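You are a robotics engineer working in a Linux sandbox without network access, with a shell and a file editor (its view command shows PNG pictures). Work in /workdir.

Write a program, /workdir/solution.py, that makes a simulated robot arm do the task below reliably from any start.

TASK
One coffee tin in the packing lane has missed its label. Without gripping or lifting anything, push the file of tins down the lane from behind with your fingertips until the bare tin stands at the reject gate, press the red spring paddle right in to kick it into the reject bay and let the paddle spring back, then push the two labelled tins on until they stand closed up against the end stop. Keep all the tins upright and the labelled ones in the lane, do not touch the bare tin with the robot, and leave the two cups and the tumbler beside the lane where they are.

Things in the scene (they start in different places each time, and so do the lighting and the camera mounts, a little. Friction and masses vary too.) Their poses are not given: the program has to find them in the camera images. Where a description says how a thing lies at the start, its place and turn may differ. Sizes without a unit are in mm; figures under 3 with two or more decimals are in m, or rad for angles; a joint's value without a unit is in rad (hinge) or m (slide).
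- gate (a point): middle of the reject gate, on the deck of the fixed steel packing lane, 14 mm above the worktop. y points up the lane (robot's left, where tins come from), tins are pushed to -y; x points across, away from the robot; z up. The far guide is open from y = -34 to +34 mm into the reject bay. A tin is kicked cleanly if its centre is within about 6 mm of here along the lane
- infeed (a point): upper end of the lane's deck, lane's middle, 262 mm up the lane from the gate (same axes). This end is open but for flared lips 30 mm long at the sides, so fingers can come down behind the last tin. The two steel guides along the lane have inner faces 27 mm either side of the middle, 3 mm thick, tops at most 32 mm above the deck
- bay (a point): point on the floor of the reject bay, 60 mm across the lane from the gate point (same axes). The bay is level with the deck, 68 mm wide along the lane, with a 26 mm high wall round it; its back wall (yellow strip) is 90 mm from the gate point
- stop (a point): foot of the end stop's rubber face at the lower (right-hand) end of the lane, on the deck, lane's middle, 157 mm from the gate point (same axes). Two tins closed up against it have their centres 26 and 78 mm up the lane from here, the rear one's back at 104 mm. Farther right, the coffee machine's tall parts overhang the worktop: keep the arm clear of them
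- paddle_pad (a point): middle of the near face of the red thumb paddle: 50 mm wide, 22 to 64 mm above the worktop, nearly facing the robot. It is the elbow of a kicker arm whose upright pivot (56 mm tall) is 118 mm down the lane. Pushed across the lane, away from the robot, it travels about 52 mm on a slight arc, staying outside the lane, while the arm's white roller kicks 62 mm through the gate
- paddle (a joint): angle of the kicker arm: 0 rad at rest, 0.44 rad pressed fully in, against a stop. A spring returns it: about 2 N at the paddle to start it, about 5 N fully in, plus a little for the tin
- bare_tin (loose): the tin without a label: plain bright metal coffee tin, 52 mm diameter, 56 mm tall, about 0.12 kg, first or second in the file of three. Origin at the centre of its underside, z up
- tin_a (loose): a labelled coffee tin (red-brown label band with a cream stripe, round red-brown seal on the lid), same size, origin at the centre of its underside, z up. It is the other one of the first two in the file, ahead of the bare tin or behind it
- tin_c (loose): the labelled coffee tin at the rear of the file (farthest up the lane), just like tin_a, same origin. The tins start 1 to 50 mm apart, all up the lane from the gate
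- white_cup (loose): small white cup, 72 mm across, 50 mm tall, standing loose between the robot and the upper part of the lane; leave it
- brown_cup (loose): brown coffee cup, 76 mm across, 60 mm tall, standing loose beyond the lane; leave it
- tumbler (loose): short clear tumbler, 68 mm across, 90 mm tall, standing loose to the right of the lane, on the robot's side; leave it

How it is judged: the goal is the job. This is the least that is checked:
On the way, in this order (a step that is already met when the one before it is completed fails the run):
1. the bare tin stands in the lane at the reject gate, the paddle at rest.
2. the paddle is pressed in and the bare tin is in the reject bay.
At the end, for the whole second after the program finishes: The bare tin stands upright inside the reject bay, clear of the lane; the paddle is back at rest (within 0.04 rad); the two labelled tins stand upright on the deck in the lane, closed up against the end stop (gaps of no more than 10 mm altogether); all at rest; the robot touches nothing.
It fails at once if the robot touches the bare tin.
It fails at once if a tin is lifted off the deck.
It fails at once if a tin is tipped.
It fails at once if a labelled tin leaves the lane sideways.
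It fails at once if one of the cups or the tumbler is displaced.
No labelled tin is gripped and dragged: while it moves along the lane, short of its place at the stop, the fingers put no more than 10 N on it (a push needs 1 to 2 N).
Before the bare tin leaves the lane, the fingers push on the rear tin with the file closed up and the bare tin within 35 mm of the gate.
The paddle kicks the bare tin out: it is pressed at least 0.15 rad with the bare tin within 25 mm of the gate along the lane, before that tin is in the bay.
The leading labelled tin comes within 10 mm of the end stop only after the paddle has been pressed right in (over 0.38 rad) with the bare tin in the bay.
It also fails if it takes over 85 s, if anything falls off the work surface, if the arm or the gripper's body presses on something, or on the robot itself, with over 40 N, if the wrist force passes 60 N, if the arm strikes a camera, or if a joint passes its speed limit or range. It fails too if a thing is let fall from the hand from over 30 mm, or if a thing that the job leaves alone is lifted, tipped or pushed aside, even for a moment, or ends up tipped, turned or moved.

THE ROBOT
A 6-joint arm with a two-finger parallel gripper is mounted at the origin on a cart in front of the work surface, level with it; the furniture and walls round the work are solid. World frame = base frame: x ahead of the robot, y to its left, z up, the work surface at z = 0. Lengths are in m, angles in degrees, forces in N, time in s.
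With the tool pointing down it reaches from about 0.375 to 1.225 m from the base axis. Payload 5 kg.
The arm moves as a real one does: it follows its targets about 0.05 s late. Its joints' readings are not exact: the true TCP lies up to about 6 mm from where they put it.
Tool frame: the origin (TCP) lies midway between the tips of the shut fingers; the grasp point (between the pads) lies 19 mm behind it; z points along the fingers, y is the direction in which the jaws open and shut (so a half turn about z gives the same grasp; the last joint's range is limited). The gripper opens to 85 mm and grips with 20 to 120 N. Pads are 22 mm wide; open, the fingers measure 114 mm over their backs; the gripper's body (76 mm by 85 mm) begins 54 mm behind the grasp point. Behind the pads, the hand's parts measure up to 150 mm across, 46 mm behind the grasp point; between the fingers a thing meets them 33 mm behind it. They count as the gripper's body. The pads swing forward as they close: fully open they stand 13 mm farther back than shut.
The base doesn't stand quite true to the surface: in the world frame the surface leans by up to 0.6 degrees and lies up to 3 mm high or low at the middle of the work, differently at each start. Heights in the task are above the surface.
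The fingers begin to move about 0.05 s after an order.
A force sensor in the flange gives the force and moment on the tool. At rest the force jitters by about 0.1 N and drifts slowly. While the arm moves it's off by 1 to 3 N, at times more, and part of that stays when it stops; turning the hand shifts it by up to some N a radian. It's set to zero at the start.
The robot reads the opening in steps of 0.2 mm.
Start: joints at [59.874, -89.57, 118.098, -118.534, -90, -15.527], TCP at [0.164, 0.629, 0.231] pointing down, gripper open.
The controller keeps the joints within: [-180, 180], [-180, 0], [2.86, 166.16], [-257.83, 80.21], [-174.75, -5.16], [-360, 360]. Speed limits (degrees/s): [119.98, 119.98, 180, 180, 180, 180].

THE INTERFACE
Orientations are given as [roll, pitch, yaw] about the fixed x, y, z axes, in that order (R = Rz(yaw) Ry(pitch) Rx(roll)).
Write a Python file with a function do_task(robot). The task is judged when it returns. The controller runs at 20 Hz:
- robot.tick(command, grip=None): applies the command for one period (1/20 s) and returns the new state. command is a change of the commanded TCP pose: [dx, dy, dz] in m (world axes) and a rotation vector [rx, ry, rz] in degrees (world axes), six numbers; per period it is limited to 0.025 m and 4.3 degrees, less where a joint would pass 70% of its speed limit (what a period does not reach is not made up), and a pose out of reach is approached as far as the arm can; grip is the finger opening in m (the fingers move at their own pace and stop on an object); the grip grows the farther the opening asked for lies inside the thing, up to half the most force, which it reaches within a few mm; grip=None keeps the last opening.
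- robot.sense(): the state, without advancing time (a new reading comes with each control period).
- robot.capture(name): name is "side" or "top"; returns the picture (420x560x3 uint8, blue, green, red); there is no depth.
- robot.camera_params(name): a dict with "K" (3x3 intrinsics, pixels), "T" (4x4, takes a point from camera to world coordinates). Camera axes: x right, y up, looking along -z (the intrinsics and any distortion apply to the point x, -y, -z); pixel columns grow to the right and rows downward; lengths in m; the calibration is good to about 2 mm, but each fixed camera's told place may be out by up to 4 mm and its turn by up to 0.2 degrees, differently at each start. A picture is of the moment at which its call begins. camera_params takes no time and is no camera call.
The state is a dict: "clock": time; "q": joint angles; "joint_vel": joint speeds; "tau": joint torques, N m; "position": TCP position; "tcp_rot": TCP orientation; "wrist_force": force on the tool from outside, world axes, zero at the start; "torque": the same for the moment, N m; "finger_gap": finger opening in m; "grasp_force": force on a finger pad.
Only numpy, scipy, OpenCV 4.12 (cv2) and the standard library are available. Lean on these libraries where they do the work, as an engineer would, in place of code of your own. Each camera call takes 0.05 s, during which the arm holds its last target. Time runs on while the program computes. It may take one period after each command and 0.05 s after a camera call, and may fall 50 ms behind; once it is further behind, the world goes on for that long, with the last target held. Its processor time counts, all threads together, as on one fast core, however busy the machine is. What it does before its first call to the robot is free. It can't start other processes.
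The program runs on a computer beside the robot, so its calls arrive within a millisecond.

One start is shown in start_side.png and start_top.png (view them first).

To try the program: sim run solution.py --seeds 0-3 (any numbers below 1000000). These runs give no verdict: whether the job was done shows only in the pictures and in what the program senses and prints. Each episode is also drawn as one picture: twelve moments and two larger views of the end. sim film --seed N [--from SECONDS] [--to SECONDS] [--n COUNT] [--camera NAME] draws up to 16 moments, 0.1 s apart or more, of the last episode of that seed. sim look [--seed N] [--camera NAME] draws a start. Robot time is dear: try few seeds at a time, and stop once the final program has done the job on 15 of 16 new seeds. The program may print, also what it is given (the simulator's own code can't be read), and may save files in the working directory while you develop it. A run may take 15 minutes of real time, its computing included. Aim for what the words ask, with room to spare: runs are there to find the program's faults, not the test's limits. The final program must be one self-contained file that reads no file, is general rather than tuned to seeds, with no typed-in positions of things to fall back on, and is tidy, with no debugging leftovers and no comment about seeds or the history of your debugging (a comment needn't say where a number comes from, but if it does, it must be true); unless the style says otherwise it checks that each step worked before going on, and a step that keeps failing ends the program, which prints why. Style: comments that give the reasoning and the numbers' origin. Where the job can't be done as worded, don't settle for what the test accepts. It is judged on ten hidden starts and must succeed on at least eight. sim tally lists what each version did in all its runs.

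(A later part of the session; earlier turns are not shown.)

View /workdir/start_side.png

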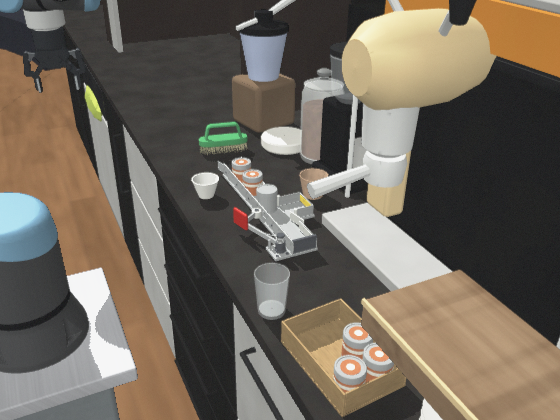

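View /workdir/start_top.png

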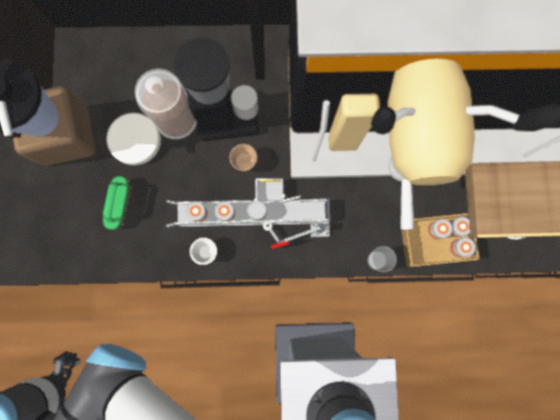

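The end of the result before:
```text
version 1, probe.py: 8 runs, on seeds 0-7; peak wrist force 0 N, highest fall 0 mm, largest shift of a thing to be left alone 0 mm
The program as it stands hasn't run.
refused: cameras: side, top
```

```bash
cd /workdir; cat > geo.py <<'E'
import pickle,glob,cv2,numpy as np
from scipy.optimize import least_squares
def proj(p,P):
    P=np.asarray(P,float); c=(P-p['T'][:3,3])@p['T'][:3,:3]
    K=p['K']; return np.stack([K[0,0]*c[...,0]/-c[...,2]+K[0,2],K[1,1]*-c[...,1]/-c[...,2]+K[1,2]],-1)
def back(p,uv,z):
    uv=np.asarray(uv,float);K=p['K']
    d=np.stack([(uv[...,0]-K[0,2])/K[0,0],-(uv[...,1]-K[1,2])/K[1,1],-np.ones(uv.shape[:-1])],-1)@p['T'][:3,:3].T
    o=p['T'][:3,3]; return o+d*((z-o[2])/d[...,2])[...,None]
def L2W(l,P):
    c,s=np.cos(l[2]),np.sin(l[2]);P=np.asarray(P,float)
    return np.stack([l[0]+c*P[...,0]-s*P[...,1],l[1]+s*P[...,0]+c*P[...,1],P[...,2]],-1)
def W2L(l,P):
    c,s=np.cos(l[2]),np.sin(l[2]);P=np.asarray(P,float);x=P[...,0]-l[0];y=P[...,1]-l[1]
    return np.stack([c*x+s*y,-s*x+c*y,P[...,2]],-1)
def rect(p,im,l,z,res=.001):
    ys=np.arange(.32,-.2,-res);xs=np.arange(.12,-.14,-res)
    Y,X=np.meshgrid(ys,xs);uv=proj(p,L2W(l,np.stack([X,Y,0*X+z],-1))).astype(np.float32)
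    return cv2.remap(im.astype(np.float32),uv[...,0],uv[...,1],cv2.INTER_CUBIC)
def blobs(w,th,amin):
    n,lab,st,c=cv2.connectedComponentsWithStats((w>th).astype(np.uint8));o=[]
    for i in range(1,n):
        if st[i,4]>=amin:
            m=cv2.dilate((lab==i).astype(np.uint8),np.ones((3,3)))>0
            v,u=np.nonzero(m);ww=np.clip(w[m]-th/2,0,None);o.append((np.array([u@ww,v@ww])/ww.sum(),st[i,4]))
    return o
if __name__=='__main__':
  D=[]
  for f in sorted(glob.glob('d/p_*.pkl')):
    d=pickle.load(open(f,'rb'));p=d['top'][0];im=np.mean(d['top'][1],0)
    b,g,r=im.transpose(2,0,1)
    pad=blobs(r-2*np.maximum(g,b),40,10); print(pad)
    P=back(p,pad[0][0],.05)
    n,lab,st,c=cv2.connectedComponentsWithStats((im.min(2)>130).astype(np.uint8))
    u=proj(p,P+[.1,0,0]).round().astype(int);m=lab==lab[u[1],u[0]]
    v,u=np.nonzero(m);W=back(p,np.c_[u,v],.02)[:,:2]
    vx,vy,_,_=cv2.fitLine(W.astype(np.float32),cv2.DIST_HUBER,0,.01,.01).ravel()
    a=np.arctan2(-vx*np.sign(vy),abs(vy));l=np.array([0,0,a]);l[:2]=P[:2]-L2W(l,[-.1,-.03,0])[:2]
    D.append([p,im,l,P,d])
  # model ECC
  ys=np.arange(.32,-.2,-.001);xs=np.arange(.12,-.14,-.001);Y,X=np.meshgrid(ys,xs)
  tm=(((abs(X)<.031)&(Y<.262)&(Y>-.157))|((abs(Y)<.037)&(X>0)&(X<.093))).astype(np.float32)
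  tm=cv2.GaussianBlur(tm,(0,0),3);mask=(cv2.dilate((tm>.5).astype(np.uint8),np.ones((25,25)))>0)&(Y>-.14)&~((X<-.02)&(Y<.03))
  pts=np.stack([X[mask],Y[mask],0*X[mask]+.025],-1)[::7];tv=tm[mask][::7]
  from scipy.ndimage import map_coordinates as mc
  R=[]
  for e in D:
    p,im,l,P,d=e;g=im.max(2);g=np.clip((g-70)/110,0,1)
    f=lambda l:mc(g,proj(p,L2W(l,pts))[:,::-1].T,order=1)-tv
    l=least_squares(f,l,x_scale=[.001,.001,.005],diff_step=None).x;e[2]=l
    b,gg,r=im.transpose(2,0,1)
    se=[W2L(l,back(p,c,.0705)) for c,a in blobs(r-b,40,20)];se=[s for s in se if abs(s[0])<.02 and -.16<s[1]<.27]
    print(l.round(4),'pad',(W2L(l,P)*1e3).round(1),'seals',(np.array(se)[:,:2]*1e3).round(1).tolist())
    R.append(rect(p,im,l,.03))
  pickle.dump(D,open('D.pk','wb'))
  A=cv2.resize(np.mean(R,0),None,fx=3,fy=3,interpolation=cv2.INTER_CUBIC).clip(0,255).astype(np.uint8)
  for y in range(-200,320,20):
    cv2.line(A,((320-y)*3+1,0),((320-y)*3+1,780),(0,160,0) if y else (0,0,255),1);cv2.putText(A,str(y),((320-y)*3,12),0,.4,(0,255,255))
  for x in range(-140,120,20):
    cv2.line(A,(0,(120-x)*3+1),(1560,(120-x)*3+1),(0,160,0) if x else (0,0,255),1);cv2.putText(A,str(x),(0,(120-x)*3),0,.4,(0,255,255))
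  cv2.imwrite('avg.png',A)
E
python3 geo.py
```

View /workdir/avg.png

```text
[(array([316.82580973, 260.94885182]), np.int32(61))]
[(array([314.55889353, 258.0465965 ]), np.int32(58))]
[(array([291.89587515, 250.47912485]), np.int32(61))]
[(array([277.45026549, 237.51236971]), np.int32(70))]
[(array([310.62693546, 252.07331749]), np.int32(67))]
[(array([307.38071188, 250.12377746]), np.int32(48))]
[(array([308.13972984, 254.16805721]), np.int32(66))]
[(array([294.2549763 , 248.49148815]), np.int32(71))]
[ 0.5343  0.0946 -0.0782] pad [-99.7 -24.7  50. ] seals [[2.1, 187.8], [-0.8, 56.4]]
[0.5172 0.1003 0.0376] pad [-99.4 -22.6  50. ] seals [[-2.4, 45.9], [1.0, 203.8]]
[ 0.5429  0.1536 -0.0622] pad [-99.7 -23.7  50. ] seals [[1.3, 205.4], [-1.5, 51.8]]
[0.5631 0.1995 0.1016] pad [-99.3 -22.1  50. ] seals [[-1.2, 114.2], [-0.2, 209.6]]
[ 0.5607  0.0937 -0.0784] pad [-97.8 -25.   50. ] seals [[0.4, 208.0], [0.7, 123.9]]
[ 0.5406  0.1014 -0.0099] pad [-99.3 -23.9  50. ] seals [[-0.1, 214.6], [-1.0, 50.5]]
[ 0.5371  0.1071 -0.0267] pad [-98.5 -22.4  50. ] seals [[2.2, 213.5], [-1.8, 43.9]]
[ 0.5445  0.1265 -0.037 ] pad [-99.7 -24.1  50. ] seals [[0.2, 198.9], [-0.7, 122.4]]
```

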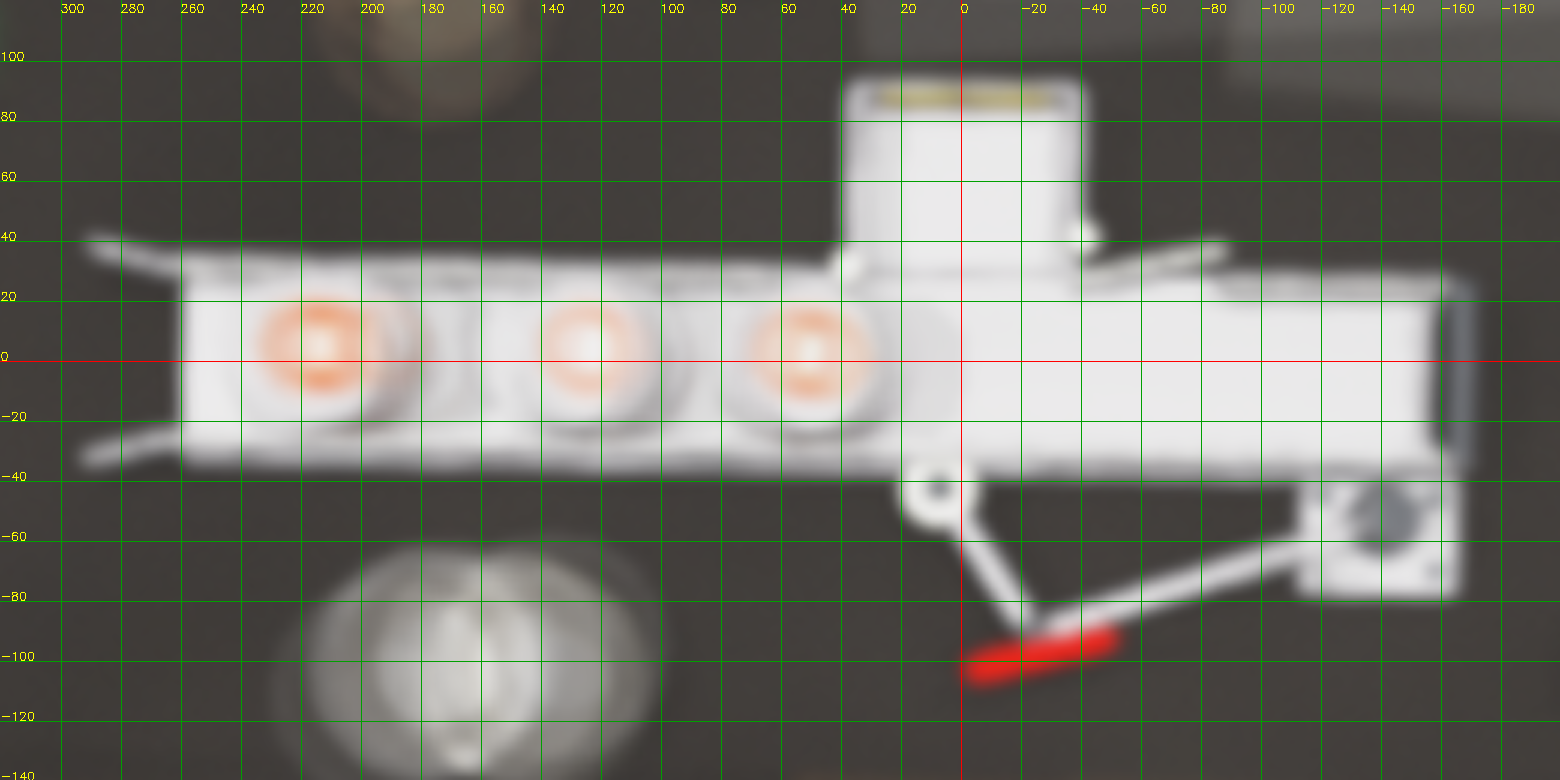

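```bash
cd /workdir; cat > geo2.py <<'E'
from geo import *
from scipy.ndimage import map_coordinates as mc
D=pickle.load(open('D.pk','rb'))
E=[((.0335,.06),(.0335,.25),(1,0)),((.0335,-.15),(.0335,-.1),(1,0)),((-.0335,.04),(-.0335,.25),(-1,0)),((-.0335,-.1),(-.0335,-.03),(-1,0)),
((.055,.04),(.085,.04),(0,1)),((.055,-.04),(.085,-.04),(0,-1)),((.096,-.03),(.096,.03),(1,0)),((-.018,.262),(.018,.262),(0,1))]
R=[]
for p,im,l,P,d in D:
  g=im.mean(2)
  pts=[];nr=[];id_=[]
  for k,(a,b,n) in enumerate(E):
    m=int(np.hypot(*np.subtract(a,b))/.003)+1
    pts+=list(np.linspace(a,b,m));nr+=[n]*m;id_+=[k]*m
  pts=np.c_[pts,np.full(len(pts),.014)];nr=np.c_[nr,np.zeros(len(nr))];id_=np.array(id_)
  t=np.arange(.012,-.012,-.0005)
  for it in range(4):
    pr=mc(g,np.moveaxis(proj(p,L2W(l,pts[:,None]+nr[:,None]*t[None,:,None]))[...,::-1],-1,0),order=1)
    lo=np.median(pr[:,0]);hi=np.median(pr[:,-1]);th=lo+.35*(hi-lo)
    i=np.argmax(pr>th,1);ok=i>0;j=np.arange(len(i))
    off=t[i]+.0005*(pr[j,i]-th)/(pr[j,i]-pr[j,i-1]+1e-9)
    W=L2W(l,pts+nr*off[:,None])
    f=lambda l:(((W2L(l,W)-pts)*nr).sum(1)[ok]-l[3])*1e3
    s=least_squares(f,np.r_[l[:3],0],loss='soft_l1',f_scale=1,x_scale=.001);l=s.x
  b,gg,r=im.transpose(2,0,1)
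  se=[W2L(l,back(p,c,.0705)) for c,a in blobs(r-b,40,20)];se=[s for s in se if abs(s[0])<.02 and -.16<s[1]<.27]
  print(l.round(4),[round(float(np.median(s.fun[id_[ok]==k])),1) for k in range(8)],'pad',(W2L(l,P)*1e3).round(1)[:2],'seals',(np.array(se)[:,:2]*1e3).round(1).tolist())
  # side
  ps=d['side'][0];ims=np.mean(d['side'][1],0);b,gg,r=ims.transpose(2,0,1)
  pad=blobs(r-2*np.maximum(gg,b),40,10)
  print('   side pad',[(W2L(l,back(ps,c,.043))*1e3).round(1) for c,a in pad])
  R.append(rect(p,im,l,.043))
A=cv2.resize(np.mean(R,0),None,fx=3,fy=3,interpolation=cv2.INTER_CUBIC).clip(0,255).astype(np.uint8)
for y in range(-200,320,20):
    cv2.line(A,((320-y)*3+1,0),((320-y)*3+1,780),(0,160,0) if y else (0,0,255),1);cv2.putText(A,str(y),((320-y)*3,12),0,.4,(0,255,255))
for x in range(-140,120,20):
    cv2.line(A,(0,(120-x)*3+1),(1560,(120-x)*3+1),(0,160,0) if x else (0,0,255),1);cv2.putText(A,str(x),(0,(120-x)*3),0,.4,(0,255,255))
cv2.imwrite('avg.png',A)
E
python3 geo2.py
```

View /workdir/avg.png

```text
[ 0.532   0.0944 -0.0996  0.0026] [0.1, 0.2, 0.0, 0.0, -1.3, -1.0, 0.1, -0.0] pad [-96.9 -26.4] seals [[0.3, 188.2], [0.3, 56.8]]
   side pad [array([-97.4, -18.6,  43. ])]
[0.515  0.1001 0.0176 0.0018] [0.3, 0.3, 0.0, 0.5, -0.6, -0.9, -0.6, -0.2] pad [-96.8 -24.5] seals [[-1.2, 46.0], [-0.9, 204.0]]
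   side pad [array([-94.4, -25.6,  43. ])]
[ 0.5409  0.1542 -0.0828  0.0024] [0.3, -0.1, 0.2, 0.1, -0.9, -2.0, 0.7, -0.1] pad [-97.1 -26.2] seals [[-0.9, 204.9], [-0.5, 51.3]]
   side pad [array([-96.8, -18.1,  43. ])]
[0.5624 0.2002 0.0891 0.0014] [-0.3, 0.4, -0.1, 0.1, -0.1, 0.5, -0.1, 0.8] pad [-98.3 -24.2] seals [[-2.0, 113.4], [-2.1, 208.7]]
   side pad [array([-90.8, -32.1,  43. ])]
[ 0.5606  0.0932 -0.0881  0.0014] [-0.0, 0.5, -0.2, 0.3, -0.4, 0.2, nan, 0.2] pad [-97.4 -25.4] seals [[-1.5, 208.6], [-0.4, 124.5]]
   side pad [array([-83.8,   0.2,  43. ])]
[ 0.5394  0.1018 -0.0229  0.0014] [-0.2, 0.1, -0.1, -0.2, 0.1, 1.4, 0.2, 0.8] pad [-97.8 -25.6] seals [[-1.8, 214.2], [-0.5, 50.1]]
   side pad [array([-90.1, -12. ,  43. ])]
[ 0.5352  0.1073 -0.0465  0.0021] [0.1, -0.9, 0.2, 0.7, -1.7, -1.1, 1.1, 0.0] pad [-96.1 -24.4] seals [[-0.2, 213.4], [-0.8, 43.7]]
   side pad [array([-92.7, -16.2,  43. ])]
[ 0.5429  0.1264 -0.0539  0.0019] [-0.0, 0.4, -0.0, -0.1, -0.8, -0.1, 1.0, 0.4] pad [-97.7 -25.6] seals [[-1.6, 199.2], [-1.1, 122.6]]
   side pad [array([-97.3, -14.5,  43. ])]
numpy/_core/fromnumeric.py:3860: RuntimeWarning: Mean of empty slice.
  return _methods._mean(a, axis=axis, dtype=dtype,
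numpy/_core/_methods.py:144: RuntimeWarning: invalid value encountered in scalar divide
  ret = ret.dtype.type(ret / rcount)
```

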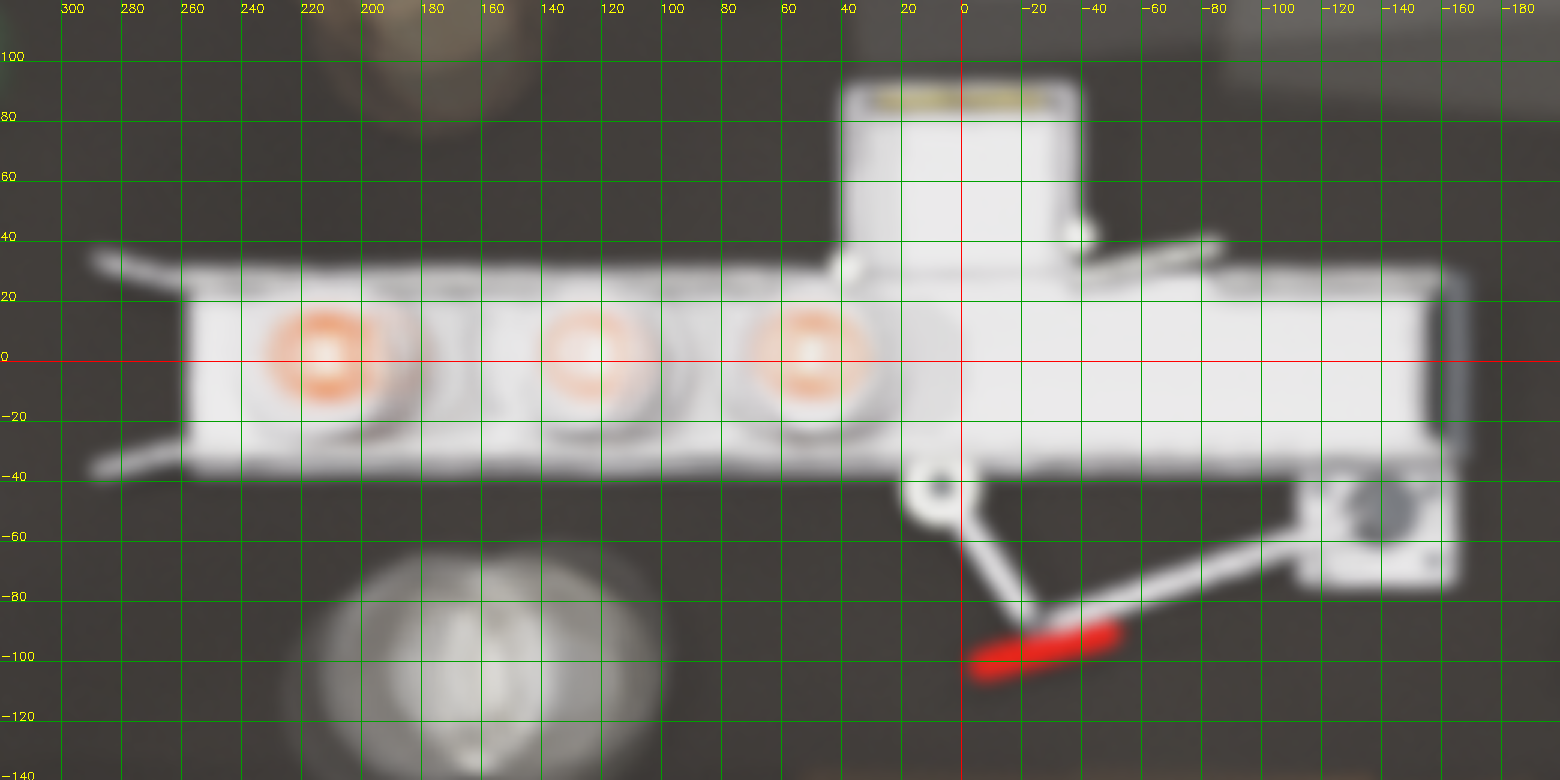

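```bash
cd /workdir; cat > solution.py <<'E'
"""Reject the unlabelled coffee tin from the packing lane, pushing with shut fingertips only.

Plan
  1. Find the lane and the tins in the camera pictures.
  2. Come down behind the rear tin, and feel for the deck and the guides: the cameras and the
     arm's readings may together be out by over 10 mm, too much for a 54 mm lane.
  3. Push the file to just short of the gate, stand aside, measure, push the rest. Tins and
     gate are measured in the same camera, so its calibration error drops out.
  4. Press the paddle along its arc until its hard stop is felt, and let it back slowly.
  5. Push the labelled tins on until the end stop is felt.
Each step is checked in the pictures; one that keeps failing ends the program with the reason.

Lengths are in m. The lane frame has its origin on the worktop under the gate point, x across
the lane away from the robot, y up the lane and z up.
"""
import cv2
import numpy as np
from scipy.ndimage import map_coordinates
from scipy.optimize import least_squares
from scipy.spatial.transform import Rotation

# ---- Dimensions from the task description ----
DT = 0.05
DECK_Z = 0.014
TIN_D = 0.052
TIN_R = TIN_D / 2
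LID_Z = DECK_Z + 0.056
GUIDE_X = 0.027
INFEED_Y = 0.262
STOP_Y = -0.157
BAY_X = 0.060
PADDLE_Z = 0.043                      # middle of 22..64 mm
PADDLE_SWING = 0.44                   # rad
PAD_HALF_WIDTH = 0.011

# ---- The fixture's own shape in the lane frame, measured in rectified top pictures ----
PADDLE_BLOB = np.array([-0.097, -0.0255, 0.050])   # centroid of the red seen from above
PADDLE_FACE = np.array([-0.1005, -0.026])          # middle of the near face, at rest
PIVOT = np.array([-0.050, -0.142])
# Straight stretches of the steel's outline at deck level: from, to, outward normal.
OUTLINE = [((0.0335, 0.060), (0.0335, 0.250), (1, 0)),       # far side
           ((0.0335, -0.150), (0.0335, -0.100), (1, 0)),
           ((-0.0335, 0.040), (-0.0335, 0.250), (-1, 0)),    # near side
           ((-0.0335, -0.100), (-0.0335, -0.030), (-1, 0)),
           ((0.055, 0.040), (0.085, 0.040), (0, 1)),         # the bay's sides and back
           ((0.055, -0.040), (0.085, -0.040), (0, -1)),
           ((0.096, -0.030), (0.096, 0.030), (1, 0)),
           ((-0.018, INFEED_Y), (0.018, INFEED_Y), (0, 1))]  # infeed end


class Failure(Exception):
    """A step did not work and cannot be put right."""


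# =============================== Seeing ===============================

class Lane:
    """Pose of the lane on the worktop."""

    def __init__(self, x, y, yaw):
        self.origin = np.array([x, y, 0.0])
        self.yaw = yaw
        self.rot = Rotation.from_euler("z", yaw)
        self.axes = self.rot.as_matrix()

    def to_world(self, points):
        return np.asarray(points) @ self.axes.T + self.origin

    def from_world(self, points):
        return (np.asarray(points) - self.origin) @ self.axes


class Camera:
    """A fixed pinhole camera."""

    def __init__(self, robot, name):
        self.robot, self.name = robot, name
        params = robot.camera_params(name)
        k, pose = np.array(params["K"], float), np.array(params["T"], float)
        self.focal = np.diag(k)[:2].copy()
        self.centre = k[:2, 2].copy()
        self.axes = pose[:3, :3] * [1, -1, -1]      # right, down, forward
        self.place = pose[:3, 3]

    def picture(self):
        """Mean of two frames, to quieten the pixel noise."""
        return np.mean([self.robot.capture(self.name) for _ in range(2)], axis=0, dtype=np.float32)

    def project(self, points):
        local = (points - self.place) @ self.axes
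        return local[..., :2] / local[..., 2:] * self.focal + self.centre

    def unproject(self, pixels, z):
        """World points at height z that are seen at these pixels."""
        flat = (pixels - self.centre) / self.focal
        rays = np.concatenate([flat, np.ones_like(flat[..., :1])], axis=-1) @ self.axes.T
        return self.place + rays * (z - self.place[2]) / rays[..., 2:]

    def sample(self, channel, points):
        """Values of a one-channel picture at world points."""
        pixels = self.project(points)
        return map_coordinates(channel, [pixels[..., 1], pixels[..., 0]], order=1, mode="nearest")


def blob_centres(strength, threshold, min_area, max_area):
    """Sub-pixel centres of the patches where strength passes the threshold."""
    count, labels, stats, _ = cv2.connectedComponentsWithStats((strength > threshold).astype(np.uint8))
    centres = []
    for i in range(1, count):
        left, top, width, height, area = stats[i]
        if min_area <= area <= max_area:
            # Take in the blurred rim too, weighted by its strength.
            left, top = max(left - 1, 0), max(top - 1, 0)
            box = np.s_[top:top + height + 2, left:left + width + 2]
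            patch = cv2.dilate((labels[box] == i).astype(np.uint8), np.ones((3, 3), np.uint8))
            m = cv2.moments(patch * np.clip(strength[box] - threshold / 2, 0, None))
            centres.append([left + m["m10"] / m["m00"], top + m["m01"] / m["m00"]])
    return np.array(centres).reshape(-1, 2)


def red_blobs(image):
    """Pure red patches of about the paddle's size. Seals, labels and wood hold too much green."""
    blue, green, red = cv2.split(image)
    return blob_centres(red - 2 * np.maximum(green, blue), 25, 20, 500)


def fit_outline(camera, grey, lane):
    """Refine a lane pose on the edges of the bright steel against the dark worktop.

    Returns the pose and the share of the outline that was found within 2 mm of the model.
    """
    points, normals = [], []
    for start, end, normal in OUTLINE:
        count = int(np.linalg.norm(np.subtract(end, start)) / 0.003) + 1    # about one a pixel
        points += [(x, y, DECK_Z) for x, y in np.linspace(start, end, count)]
        normals += [(*normal, 0)] * count
    points, normals = np.array(points), np.array(normals, float)
    step = 0.0005
    reach = np.arange(0.012, -0.012, -step)         # scan from outside in
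    for _ in range(3):
        scans = camera.sample(grey, lane.to_world(points[:, None] + normals[:, None] * reach[:, None]))
        dark, bright = np.median(scans[:, 0]), np.median(scans[:, -1])
        level = dark + 0.35 * (bright - dark)       # low, so that shaded steel counts as steel
        first = np.argmax(scans > level, axis=1)
        seen = np.flatnonzero(first > 0)
        if len(seen) < len(points) / 2:
            return lane, 0.0
        inner, outer = scans[seen, first[seen]], scans[seen, first[seen] - 1]
        offsets = reach[first[seen]] + step * (inner - level) / (inner - outer)
        edges = lane.to_world(points[seen] + normals[seen] * offsets[:, None])

        def misfit(v):                              # v[3]: blur swells the outline all round
            return ((Lane(*v[:3]).from_world(edges) - points[seen]) * normals[seen]).sum(axis=1) - v[3]

        fit = least_squares(misfit, [*lane.origin[:2], lane.yaw, 0.0], loss="soft_l1",
                            f_scale=0.001, x_scale=0.001, gtol=1e-12)
        lane = Lane(*fit.x[:3])
    return lane, np.sum(np.abs(fit.fun) < 0.002) / len(points)


class Eyes:
    """Finds the lane once, and then the tins and the paddle in the lane's frame."""

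    def __init__(self, robot):
        self.top, self.side = Camera(robot, "top"), Camera(robot, "side")
        self.lane = self._find_lane(self.top.picture())
        self._align_side_camera(self.side.picture())

    def _find_lane(self, image):
        """Hang the lane's outline on the red paddle, try turns about it, then fit the edges."""
        grey = image.mean(axis=2)
        middles = np.array([(*np.add(a, b) / 2, DECK_Z) for a, b, _ in OUTLINE])
        across = np.array([(*normal, 0) for _, _, normal in OUTLINE]) * 0.006

        def contrast(lane):
            return np.sum(self.top.sample(grey, lane.to_world(middles - across))
                          - self.top.sample(grey, lane.to_world(middles + across)))

        for paddle in self.top.unproject(red_blobs(image), PADDLE_BLOB[2]):
            guesses = [Lane(*(paddle - Lane(0, 0, yaw).to_world(PADDLE_BLOB))[:2], yaw)
                       for yaw in np.radians(np.arange(-30, 31))]
            lane, share = fit_outline(self.top, grey, max(guesses, key=contrast))
            if share > 0.7:
                return lane
        raise Failure("the lane was not found in the top picture")

    def _align_side_camera(self, image):
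        """Shift the side camera's picture so that both cameras agree on the paddle."""
        expected = self.side.project(self.lane.to_world([*PADDLE_BLOB[:2], PADDLE_Z]))
        shifts = [s for s in red_blobs(image) - expected if np.linalg.norm(s) < 15]
        if not shifts:
            raise Failure("the paddle was not found in the side picture")
        self.side.centre += min(shifts, key=np.linalg.norm)

    def labelled_tins(self):
        """Places along the lane of the two labelled tins, the leading one first."""
        blue, _, red = cv2.split(self.top.picture())
        # A seal is an orange ring of some 90 pixels; the lane's steel has no colour.
        seals = self.lane.from_world(self.top.unproject(blob_centres(red - blue, 40, 30, 200), LID_Z))
        places = sorted(y for x, y, _ in seals if abs(x) < 0.015 and STOP_Y < y < INFEED_Y)
        if len(places) != 2:
            raise Failure(f"{len(places)} labelled tins are to be seen in the lane, not 2")
        return places

    def paddle_angle(self):
        """Angle of the kicker arm from rest, in rad."""
        blobs = self.lane.from_world(self.top.unproject(red_blobs(self.top.picture()), PADDLE_BLOB[2]))
        rest = complex(*(PADDLE_BLOB[:2] - PIVOT))
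        for x, y, _ in blobs:
            if np.hypot(x - PADDLE_BLOB[0], y - PADDLE_BLOB[1]) < 0.065:      # within its travel
                return np.angle(rest / complex(x - PIVOT[0], y - PIVOT[1]))
        raise Failure("the paddle is not to be seen")

    def bare_tin(self, xs, ys):
        """The bare tin's (x, y) among the places xs by ys, or None if it is not there.

        From above its lid hardly shows against the deck. From the side it is a level disc,
        white all over (a seal is dark in blue) and brighter than nearly all that borders it.
        """
        blue = self.side.picture()[..., 0]
        places = np.array([(x, y, LID_Z) for x in xs for y in ys])
        turn = np.linspace(0, 2 * np.pi, 24, endpoint=False)
        ring = np.column_stack([np.cos(turn), np.sin(turn), 0 * turn])
        middle, rim, beyond = (self.side.sample(blue, self.lane.to_world(places[:, None] + radius * ring))
                               for radius in (0.012, TIN_R - 0.005, TIN_R + 0.005))
        lid = np.minimum(middle, rim)
        score = np.clip((lid - beyond) / (lid + beyond + 1), -0.15, 0.15).mean(axis=1) / 0.15
        self.score = score.max()
        if score.max() < 0.6:
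            return None
        return places[score > score.max() - 0.05, :2].mean(axis=0)
E
cat > off.py <<'E'
import pickle,glob,time,numpy as np,solution as S
class R:
    def __init__(s,d): s.d=d;s.i=0
    def camera_params(s,n): return s.d[n][0]
    def capture(s,n): s.i+=1; return s.d[n][1][s.i%len(s.d[n][1])]
for f in sorted(glob.glob('d/p_*.pkl')):
    t=time.time();e=S.Eyes(R(pickle.load(open(f,'rb'))));t=time.time()-t
    a,c=e.labelled_tins()
    print(e.lane.origin.round(4),round(e.lane.yaw,4),np.round([a,c],4),round(e.paddle_angle(),3),round(t,2),end=' | ')
    for xs,ys in [(np.arange(-.004,.0041,.002),np.arange(0,a-.045,.002) if a>.05 else [0]),(np.arange(-.004,.0041,.002),np.arange(a+.045,c-.044,.002) if c-a>.09 else [0]),(np.arange(.04,.07,.002),np.arange(-.014,.014,.002)),(np.arange(-.01,.04,.002),np.arange(-.12,-.01,.002))]:
        b=e.bare_tin(xs,ys);print(None if b is None else b.round(4),round(float(e.score),2),end='; ')
    print()
E
python3 off.py
```

```text
[0.532  0.0944 0.    ] -0.0996 [0.0568 0.1883] -0.002 0.07 | None -0.03; [-0.0016  0.1238] 0.98; None 0.09; None 0.5; 
[0.515  0.1001 0.    ] 0.0176 [0.046 0.204] 0.005 0.06 | None -0.04; [-0.0024  0.1094] 1.0; None 0.15; None 0.59; 
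[0.5409 0.1543 0.    ] -0.0828 [0.0513 0.205 ] -0.003 0.06 | None -0.04; [-0.0017  0.1244] 1.0; None 0.23; None 0.47; 
[0.5624 0.2002 0.    ] 0.0891 [0.1134 0.2088] -0.006 0.06 | [-0.0022  0.0407] 0.99; None -0.08; None 0.24; None 0.6; 
[0.5606 0.0932 0.    ] -0.0881 [0.1245 0.2086] -0.003 0.06 | [-0.0032  0.031 ] 1.0; None -0.03; None 0.08; None 0.56; 
[0.5394 0.1018 0.    ] -0.0229 [0.0501 0.2143] -0.006 0.05 | None -0.05; [-0.0022  0.1074] 1.0; None 0.08; None 0.57; 
[0.5352 0.1073 0.    ] -0.0465 [0.0437 0.2134] 0.01 0.06 | None -0.09; [-0.0026  0.1284] 1.0; None 0.1; [ 0.0228 -0.073 ] 0.61; 
[0.5429 0.1264 0.    ] -0.0539 [0.1227 0.1992] -0.005 0.06 | [-0.0022  0.0477] 1.0; None -0.17; None 0.17; [ 0.019  -0.0802] 0.61;
```

```bash
cd /workdir; python3 - <<'E'
s=open('solution.py').read()
s=s.replace("        self.score = score.max()\n        if score.max() < 0.6:","        if score.max() < 0.75:      # in trial pictures the lid scored near 1, the empty lane 0.6 at most")
s=s.replace('''

class Failure(''','''
# ---- How the hand is used ----
# The jaws' axis lies along the lane, so only the pads' 22 mm width is between the guides and
# passes the bay. Leaning back keeps the knuckles off the tins: the very tip does the pushing.
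LEAN = np.radians(20)
TIP_LEAD = 0.007          # first guess of the tip's pushing edge ahead of the TCP; measured later
# A tin tips when friction x height of the push passes its radius. With the tip's lower edge
# this far above the deck, its pushing edge is about 17 mm up: safe up to a friction of 1.5.
TIP_CLEARANCE = 0.012
TRAVEL_Z = 0.125          # clears the tumbler (90 mm), the tallest thing near the lane
POSE_DOUBT = 0.016        # camera (4 mm + 0.2 degrees at 1.4 m) and arm (6 mm) errors added up
GATE_TOLERANCE = 0.003    # half of the 6 mm within which a kick is clean

TRAVEL_SPEED = 0.40       # m/s; the controller's limit is 0.5
TURN_SPEED = np.radians(55)
LOWER_SPEED = 0.08
PUSH_SPEED = 0.03
FEEL_SPEED = 0.005        # 0.25 mm a period, so a touch is stopped while it is still light

# Forces in N, above the reading at the start of a move. Motion alone shifts that by 1 to 3 N.
TOUCH_FORCE = 3.5
JAM_FORCE = 6.5           # a push needs 1 to 2 N and must stay under 10 N
PADDLE_STOP_FORCE = 11.0  # twice the spring's 5 N
BUMP_FORCE = 12.0


class Failure(''',1)
s+='''

# =============================== Moving ===============================

class Arm:
    """Moves the TCP through points given in the lane frame, the fingers always shut."""

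    def __init__(self, robot, lane):
        self.robot, self.lane = robot, lane
        self.state = robot.sense()
        self.target = self.position
        self.turn = lane.rot.inv() * Rotation.from_euler("xyz", self.state["tcp_rot"], degrees=True)

    @property
    def position(self):
        return self.lane.from_world(self.state["position"])

    @property
    def force(self):
        return np.asarray(self.state["wrist_force"]) @ self.lane.axes

    def _step(self, target, turn):
        move = self.lane.axes @ (target - self.target)
        spin = self.lane.axes @ (turn * self.turn.inv()).as_rotvec(degrees=True)
        self.state = self.robot.tick([*move, *spin], grip=0.0)
        self.target, self.turn = np.array(target, float), turn

    def wait(self, seconds):
        """Hold still, and return the mean force over the last half of the wait."""
        forces = []
        for _ in range(round(seconds / DT)):
            self._step(self.target, self.turn)
            forces.append(self.force)
        return np.mean(forces[len(forces) // 2:], axis=0)

    def glide(self, goal, lean=None, speed=TRAVEL_SPEED):
        """Go through free space with a soft start and stop, taking up the given lean on the way."""
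        start, first = self.target, self.turn
        last = first if lean is None else Rotation.from_euler("x", np.pi - lean)
        spin = (last * first.inv()).as_rotvec()
        distance = np.linalg.norm(goal - start)
        # A cosine ramp peaks at pi/2 of its mean speed; the last term holds it to 1.5 m/s^2.
        seconds = np.pi / 2 * max(distance / speed, np.linalg.norm(spin) / TURN_SPEED,
                                  np.sqrt(2 * distance / 1.5))
        count = int(seconds / DT) + 1
        zero = self.force
        for i in range(1, count + 1):
            share = (1 - np.cos(np.pi * i / count)) / 2
            self._step(start + share * (goal - start), Rotation.from_rotvec(share * spin) * first)
            if np.linalg.norm(self.force - zero) > BUMP_FORCE:
                self._step(self.position, self.turn)
                raise Failure("the hand bumped into something")

    def slide(self, goal, speed, limit, zero):
        """Go straight at a steady speed. True if stopped early by a force of limit above zero."""
        start = self.target
        count = int(np.linalg.norm(goal - start) / (speed * DT)) + 1
        for i in range(1, count + 1):
            self._step(start + (goal - start) * i / count, self.turn)
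            if np.linalg.norm(self.force - zero) > limit:
                self._step(self.position, self.turn)    # drop what the arm still lags behind
                return True
        return False

    def feel(self, direction, distance, what):
        """Creep in a direction until something is touched, and return the TCP there."""
        direction = np.array(direction, float)
        if not self.slide(self.target + distance * direction, FEEL_SPEED, TOUCH_FORCE, self.wait(0.2)):
            raise Failure(f"{what} was not felt where it should be")
        return self.target

    def lower(self, x, y, z, lean):
        """Travel to above a point and come straight down on it, ready to stop on anything."""
        self.glide(np.array([x, y, TRAVEL_Z]), lean)
        self.glide(np.array([x, y, LID_Z + POSE_DOUBT]))
        if self.slide(np.array([x, y, z]), LOWER_SPEED, JAM_FORCE, self.wait(0.15)):
            raise Failure("the fingers met something on the way down")
        self.wait(0.15)
        if np.linalg.norm(self.position - self.target) > 0.002:
            raise Failure("the arm did not reach its target")

    def rise(self):
        self.glide(np.array([*self.target[:2], TRAVEL_Z]))

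    def stand_aside(self):
        """Rise and move up the lane and towards the robot, out of both cameras' way."""
        self.rise()
        self.glide(np.array([-0.19, 0.33, TRAVEL_Z + 0.03]), LEAN)
        self.wait(0.1)


# =============================== The job ===============================

class Job:
    def __init__(self, robot):
        self.eyes = Eyes(robot)
        self.arm = Arm(robot, self.eyes.lane)
        # Where the arm's readings put the lane's middle and the pushing height. Until both are
        # felt, the height allows for the doubt in it.
        self.middle_x = 0.0
        self.push_z = DECK_Z + POSE_DOUBT
        self.reach = TIN_R + TIP_LEAD       # from the TCP to the centre of the tin it pushes

    def run(self):
        rear, file_length = self.survey()
        self.feel_lane(rear)
        self.bring_to_gate(file_length)
        self.kick()
        self.close_up()

    def survey(self):
        """The rear tin's place, and how far ahead of it the bare tin is in a closed file."""
        leading, rear = self.eyes.labelled_tins()
        bare = self.eyes.bare_tin([-0.002, 0, 0.002], np.arange(0, rear - TIN_R, 0.002))
        if bare is None:
            raise Failure("no bare tin is to be seen in the lane")
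        return rear, (2 if bare[1] < leading else 1) * TIN_D

    def push_to(self, y):
        """Push down the lane until the TCP is at y. Returns the force reading before the push."""
        zero = self.arm.wait(0.15)
        if self.arm.slide(np.array([self.middle_x, y, self.push_z]), PUSH_SPEED, JAM_FORCE, zero):
            raise Failure("the tins jammed in the lane")
        self.arm.wait(0.15)
        return zero

    def get_behind(self, rear, gap):
        self.arm.lower(self.middle_x, rear + self.reach + gap, self.push_z, LEAN)

    def back_off(self):
        """Draw the tip back from the tin, so that it cannot drag it up as the hand rises."""
        self.arm.glide(self.arm.target + [0, 0.010, 0])

    def feel_lane(self, rear):
        """Come down behind the file and find the deck and the lane's middle by touch."""
        arm = self.arm
        self.get_behind(rear, POSE_DOUBT + 0.004)
        # The rear tin may stand at the very end: go in until the tip is surely over the deck.
        self.push_to(min(arm.target[1], INFEED_Y - 2 * POSE_DOUBT - 0.010))
        self.back_off()
        self.push_z = arm.feel([0, 0, -1], 2 * POSE_DOUBT, "the deck")[2] + TIP_CLEARANCE
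        play = GUIDE_X - PAD_HALF_WIDTH
        arm.glide(np.array([0, arm.target[1], self.push_z]))
        near = arm.feel([-1, 0, 0], play + POSE_DOUBT, "the near guide")[0]
        # The far guide is now known to within a few mm, so most of the way can be quick.
        arm.glide(arm.target + [2 * play - 0.009, 0, 0])
        far = arm.feel([1, 0, 0], 0.015, "the far guide")[0]
        self.middle_x = (near + far) / 2
        arm.glide(np.array([self.middle_x, arm.target[1], self.push_z]))
        print("felt", near, far, self.push_z)

    def bring_to_gate(self, file_length):
        """Push until the bare tin is at the gate. There is no pulling back, so stop short first."""
        goal = file_length + POSE_DOUBT
        for attempt in range(4):
            self.push_to(goal + self.reach)
            pushed_to = self.arm.position[1]
            self.back_off()
            self.arm.stand_aside()
            leading, rear = self.eyes.labelled_tins()
            self.reach = pushed_to - rear
            # In a closed file the seals place the bare tin more finely than its own lid does.
            bare_y = leading - TIN_D if file_length > 1.5 * TIN_D else (leading + rear) / 2
            print("gate", leading, rear, bare_y, self.reach)
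            if bare_y < GATE_TOLERANCE:
                break
            goal = rear - bare_y
            self.get_behind(rear, 0.008)
        else:
            raise Failure("the bare tin does not come down to the gate")
        if bare_y < -2 * GATE_TOLERANCE:
            raise Failure("the bare tin has gone past the gate")
        b = self.eyes.bare_tin(np.arange(-0.006, 0.016, 0.002), np.arange(-0.010, 0.011, 0.002))
        print("bare", b)
        if b is None:
            raise Failure("the bare tin is not to be seen at the gate")

    def paddle_point(self, angle):
        """TCP that holds the paddle at an angle, pushing its middle with the sides of the pads."""
        face = complex(*(PADDLE_FACE - PIVOT)) * np.exp(-1j * angle) + complex(*PIVOT)
        # The tip goes 8 mm below the paddle's middle, so that the pads straddle it.
        z = self.push_z - TIP_CLEARANCE - DECK_Z + PADDLE_Z - 0.008
        return np.array([face.real - PAD_HALF_WIDTH + self.middle_x, face.imag, z])

    def press_paddle(self):
        """Press the paddle and let it back. True if its hard stop was met at full travel."""
        arm = self.arm
        clear = self.paddle_point(0) - [0.012, 0, 0]
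        arm.lower(*clear, lean=0.0)
        zero = arm.wait(0.15)
        # Slow enough not to throw the tin, and at a creep for the last 6 mm before the stop.
        creep_from = PADDLE_SWING - 0.05
        passed, stopped = [clear], False
        for angle in [*np.linspace(0, creep_from, 5), PADDLE_SWING + 0.08]:
            point = self.paddle_point(angle)
            stopped = arm.slide(point, PUSH_SPEED if angle <= creep_from else FEEL_SPEED,
                                PADDLE_STOP_FORCE, zero)
            if stopped:
                break
            passed.append(point)
        short_by = self.paddle_point(PADDLE_SWING)[0] - arm.position[0]
        print("paddle", stopped, short_by)
        arm.wait(0.3)
        for point in reversed(passed):
            arm.slide(point, 2 * PUSH_SPEED, np.inf, zero)
        return stopped and short_by < 0.005

    def kick(self):
        for attempt in range(2):
            right_in = self.press_paddle()
            self.arm.stand_aside()
            print("angle", self.eyes.paddle_angle(), self.eyes.labelled_tins(),self.eyes.bare_tin(np.arange(0, BAY_X + 0.012, 0.002), np.arange(-0.016, 0.017, 0.002)))
            if abs(self.eyes.paddle_angle()) > 0.04:
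                raise Failure("the paddle has not sprung back")
            if right_in and self.bare_tin_in_bay():
                return
        raise Failure("the paddle does not kick the bare tin into the bay")

    def bare_tin_in_bay(self):
        """True if the bare tin is seen clear of the lane, and so of the fingers' path."""
        bare = self.eyes.bare_tin(np.arange(0, BAY_X + 0.012, 0.002), np.arange(-0.016, 0.017, 0.002))
        return bare is not None and bare[0] > GUIDE_X + TIN_R - 0.003     # this view is good to 3 mm

    def close_up(self):
        """Push the labelled tins on until the end stop is felt through them."""
        seated = STOP_Y + TIN_R + TIN_D         # the rear tin's centre
        _, rear = self.eyes.labelled_tins()
        for attempt in range(2):
            self.get_behind(rear, 0.008)
            self.push_to(min(seated + 0.006, rear) + self.reach)
            p=self.arm.feel([0, -1, 0], 0.014, "the end stop")
            self.back_off()
            self.arm.stand_aside()
            leading, rear = self.eyes.labelled_tins()
            print("end", leading, rear, p[1]-self.reach)
            if rear < seated + 0.005:           # half of the 10 mm of gaps allowed
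                break
        else:
            raise Failure("the labelled tins do not close up against the end stop")
        if not self.bare_tin_in_bay():
            raise Failure("the bare tin is no longer in the bay")


def do_task(robot):
    try:
        Job(robot).run()
    except Failure as failure:
        print(f"Stopped: {failure}.")
    else:
        print("Done: the bare tin is in the bay and the labelled tins are at the end stop.")
'''
open('solution.py','w').write(s)
E
cat > wrap.txt <<'E'

import pickle, time as _t, sys
_do=do_task
class _W:
    def __init__(s,r): s.r=r;s.log=[];s.ims=[]
    def sense(s): return s.r.sense()
    def camera_params(s,n): return s.r.camera_params(n)
    def capture(s,n):
        im=s.r.capture(n);s.ims.append((s.log[-1][0]['clock'] if s.log else 0,n,im));return im
    def tick(s,c,grip=None):
        st=s.r.tick(c,grip=grip);f=sys._getframe(2);s.log.append((st,list(c),f.f_code.co_name+'<'+f.f_back.f_code.co_name));return st
def do_task(robot):
    w=_W(robot)
    try: _do(w)
    finally:
        p={n:robot.camera_params(n) for n in('top','side')};k='%05d'%(int(p['top']['T'][0,3]*1e7)%100000)
        print('log',k,'t',robot.sense()['clock'])
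        pickle.dump(dict(log=w.log,ims=w.ims,p=p),open('d/r_%s.pkl'%k,'wb'))
E
cat solution.py wrap.txt > dev.py; sim run dev.py --seeds 0
```

```text
seed 0: ran (3.7 s)
  peaks (forces smoothed over 0.04 s; joint_speed as a share of its limit): {'wrist_N': 6.42, 'joint_speed': 0.21}
  printed:
    Stopped: the hand bumped into something.
    log 04655 t 2.4
seed 0 drawn, picture: /workdir/pics/film_9_0.png
1 run
```

```bash
cd /workdir; cat > lg.py <<'E'
import pickle,sys,numpy as np
np.set_printoptions(suppress=True,linewidth=200)
d=pickle.load(open('d/r_%s.pkl'%sys.argv[1],'rb'));a,b,st=float(sys.argv[2]),float(sys.argv[3]),int(sys.argv[4])
for s,c,n in [e for e in d['log'] if a<=e[0]['clock']<=b][::st]:
    print('%.2f'%s['clock'],(s['position']*1e3).round(1),s['wrist_force'].round(1),s['tcp_rot'].round(1),round(s['finger_gap']*1e3,1),n)
E
python3 lg.py 04655 0 3 1
```

```text
0.45 [164.  629.  231.3] [-0.   0.   0.3] [180.   -0.   75.4] 85.5 glide<lower
0.50 [164.5 628.6 231.2] [-0.5  0.2  0.1] [180.    0.   75.3] 79.9 glide<lower
0.55 [165.7 627.6 230.9] [-0.8  0.4 -0.8] [179.9   0.1  75. ] 73.1 glide<lower
0.60 [167.9 626.  230.3] [-1.   0.2 -0.3] [179.8   0.1  74.6] 66.3 glide<lower
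0.65 [170.8 623.8 229.5] [-0.7  1.4  0.5] [179.7   0.2  74. ] 59.1 glide<lower
0.70 [174.6 621.  228.5] [-1.5  0.4 -0.2] [179.5   0.4  73.2] 51.5 glide<lower
0.75 [179.1 617.5 227.2] [-1.5 -0.1  0.7] [179.3   0.5  72.3] 43.9 glide<lower
0.80 [184.5 613.5 225.8] [-0.7  0.8 -0.6] [179.1   0.7  71.2] 36.0 glide<lower
0.85 [190.6 609.  224.2] [ 0.7 -1.   0.2] [178.8   0.9  69.9] 28.2 glide<lower
0.90 [197.4 603.8 222.3] [-0.1 -0.3 -0.7] [178.5   1.1  68.5] 20.2 glide<lower
0.95 [205.  598.2 220.3] [ 0.  -1.1 -0.9] [178.2   1.3  67. ] 12.4 glide<lower
1.00 [213.1 592.1 218. ] [ 1.2  0.3 -1.3] [177.8   1.6  65.3] 4.7 glide<lower
1.05 [221.9 585.4 215.6] [ 1.2  0.  -0.2] [177.4   1.8  63.5] 0.2 glide<lower
1.10 [231.3 578.4 213.1] [ 1.8 -0.3 -0.9] [176.9   2.1  61.5] 0.0 glide<lower
1.15 [241.3 570.9 210.4] [ 2.8 -0.5 -0.6] [176.4   2.3  59.5] 0.0 glide<lower
1.20 [251.7 563.1 207.5] [ 3.7  0.7 -1.3] [175.9   2.5  57.3] 0.0 glide<lower
1.25 [262.7 554.9 204.6] [ 2.2 -1.  -0.3] [175.3   2.7  55.1] 0.0 glide<lower
1.30 [274.  546.3 201.5] [ 1.2 -1.4 -0.9] [174.7   3.   52.7] 0.0 glide<lower
1.35 [285.7 537.6 198.3] [ 2.7 -0.4 -2.7] [174.1   3.1  50.3] 0.0 glide<lower
1.40 [297.7 528.5 195.1] [ 3.8  0.6 -1.5] [173.4   3.3  47.8] 0.0 glide<lower
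1.45 [310.  519.3 191.7] [ 4.  -3.6 -1. ] [172.8   3.4  45.2] 0.0 glide<lower
1.50 [322.5 509.9 188.3] [ 4.9 -0.6 -0.9] [172.1   3.6  42.6] 0.0 glide<lower
1.55 [335.2 500.4 184.9] [ 4.7 -1.6 -0.6] [171.4   3.6  40. ] 0.0 glide<lower
1.60 [348.  490.8 181.4] [ 5.4 -1.3 -0.7] [170.7   3.7  37.3] 0.0 glide<lower
1.65 [360.7 481.2 177.9] [ 6.2 -2.   0.2] [170.    3.7  34.7] 0.0 glide<lower
1.70 [373.6 471.5 174.5] [ 5.7 -3.8 -1. ] [169.2   3.7  32. ] 0.0 glide<lower
1.75 [386.3 461.9 171. ] [ 6.  -2.9 -1.8] [168.5   3.6  29.3] 0.0 glide<lower
1.80 [399.  452.4 167.6] [ 5.5 -4.2 -1.4] [167.8   3.5  26.7] 0.0 glide<lower
1.85 [411.5 443.1 164.2] [ 7.9 -5.4 -1.6] [167.2   3.4  24.1] 0.0 glide<lower
1.90 [423.7 433.8 160.9] [ 7.7 -6.  -0.8] [166.5   3.3  21.6] 0.0 glide<lower
1.95 [435.7 424.9 157.6] [ 9.2 -5.6 -1.7] [165.8   3.1  19.1] 0.0 glide<lower
2.00 [447.4 416.1 154.4] [ 7.2 -6.5 -0.7] [165.2   2.9  16.7] 0.0 glide<lower
2.05 [458.6 407.6 151.3] [ 9.4 -6.7 -0.6] [164.6   2.7  14.3] 0.0 glide<lower
2.10 [469.5 399.4 148.4] [ 7.1 -7.2  0.1] [164.1   2.5  12.1] 0.0 glide<lower
2.15 [479.9 391.6 145.6] [ 6.8 -6.4 -1.5] [163.5   2.3   9.9] 0.0 glide<lower
2.20 [489.8 384.2 142.9] [ 6.  -8.1 -0.6] [163.1   2.    7.9] 0.0 glide<lower
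2.25 [499.1 377.2 140.4] [ 8.3 -8.3  0.4] [162.6   1.8   6. ] 0.0 glide<lower
2.30 [507.9 370.6 138. ] [ 7.8 -7.1  0.1] [162.2   1.6   4.2] 0.0 glide<lower
2.35 [515.9 364.6 135.8] [ 8.4 -9.2 -1.4] [161.8   1.3   2.5] 0.0 glide<lower
2.40 [520.5 361.2 134.6] [ 14.6 -13.3  -3.3] [161.5   1.2   1.3] 0.0 glide<lower
```

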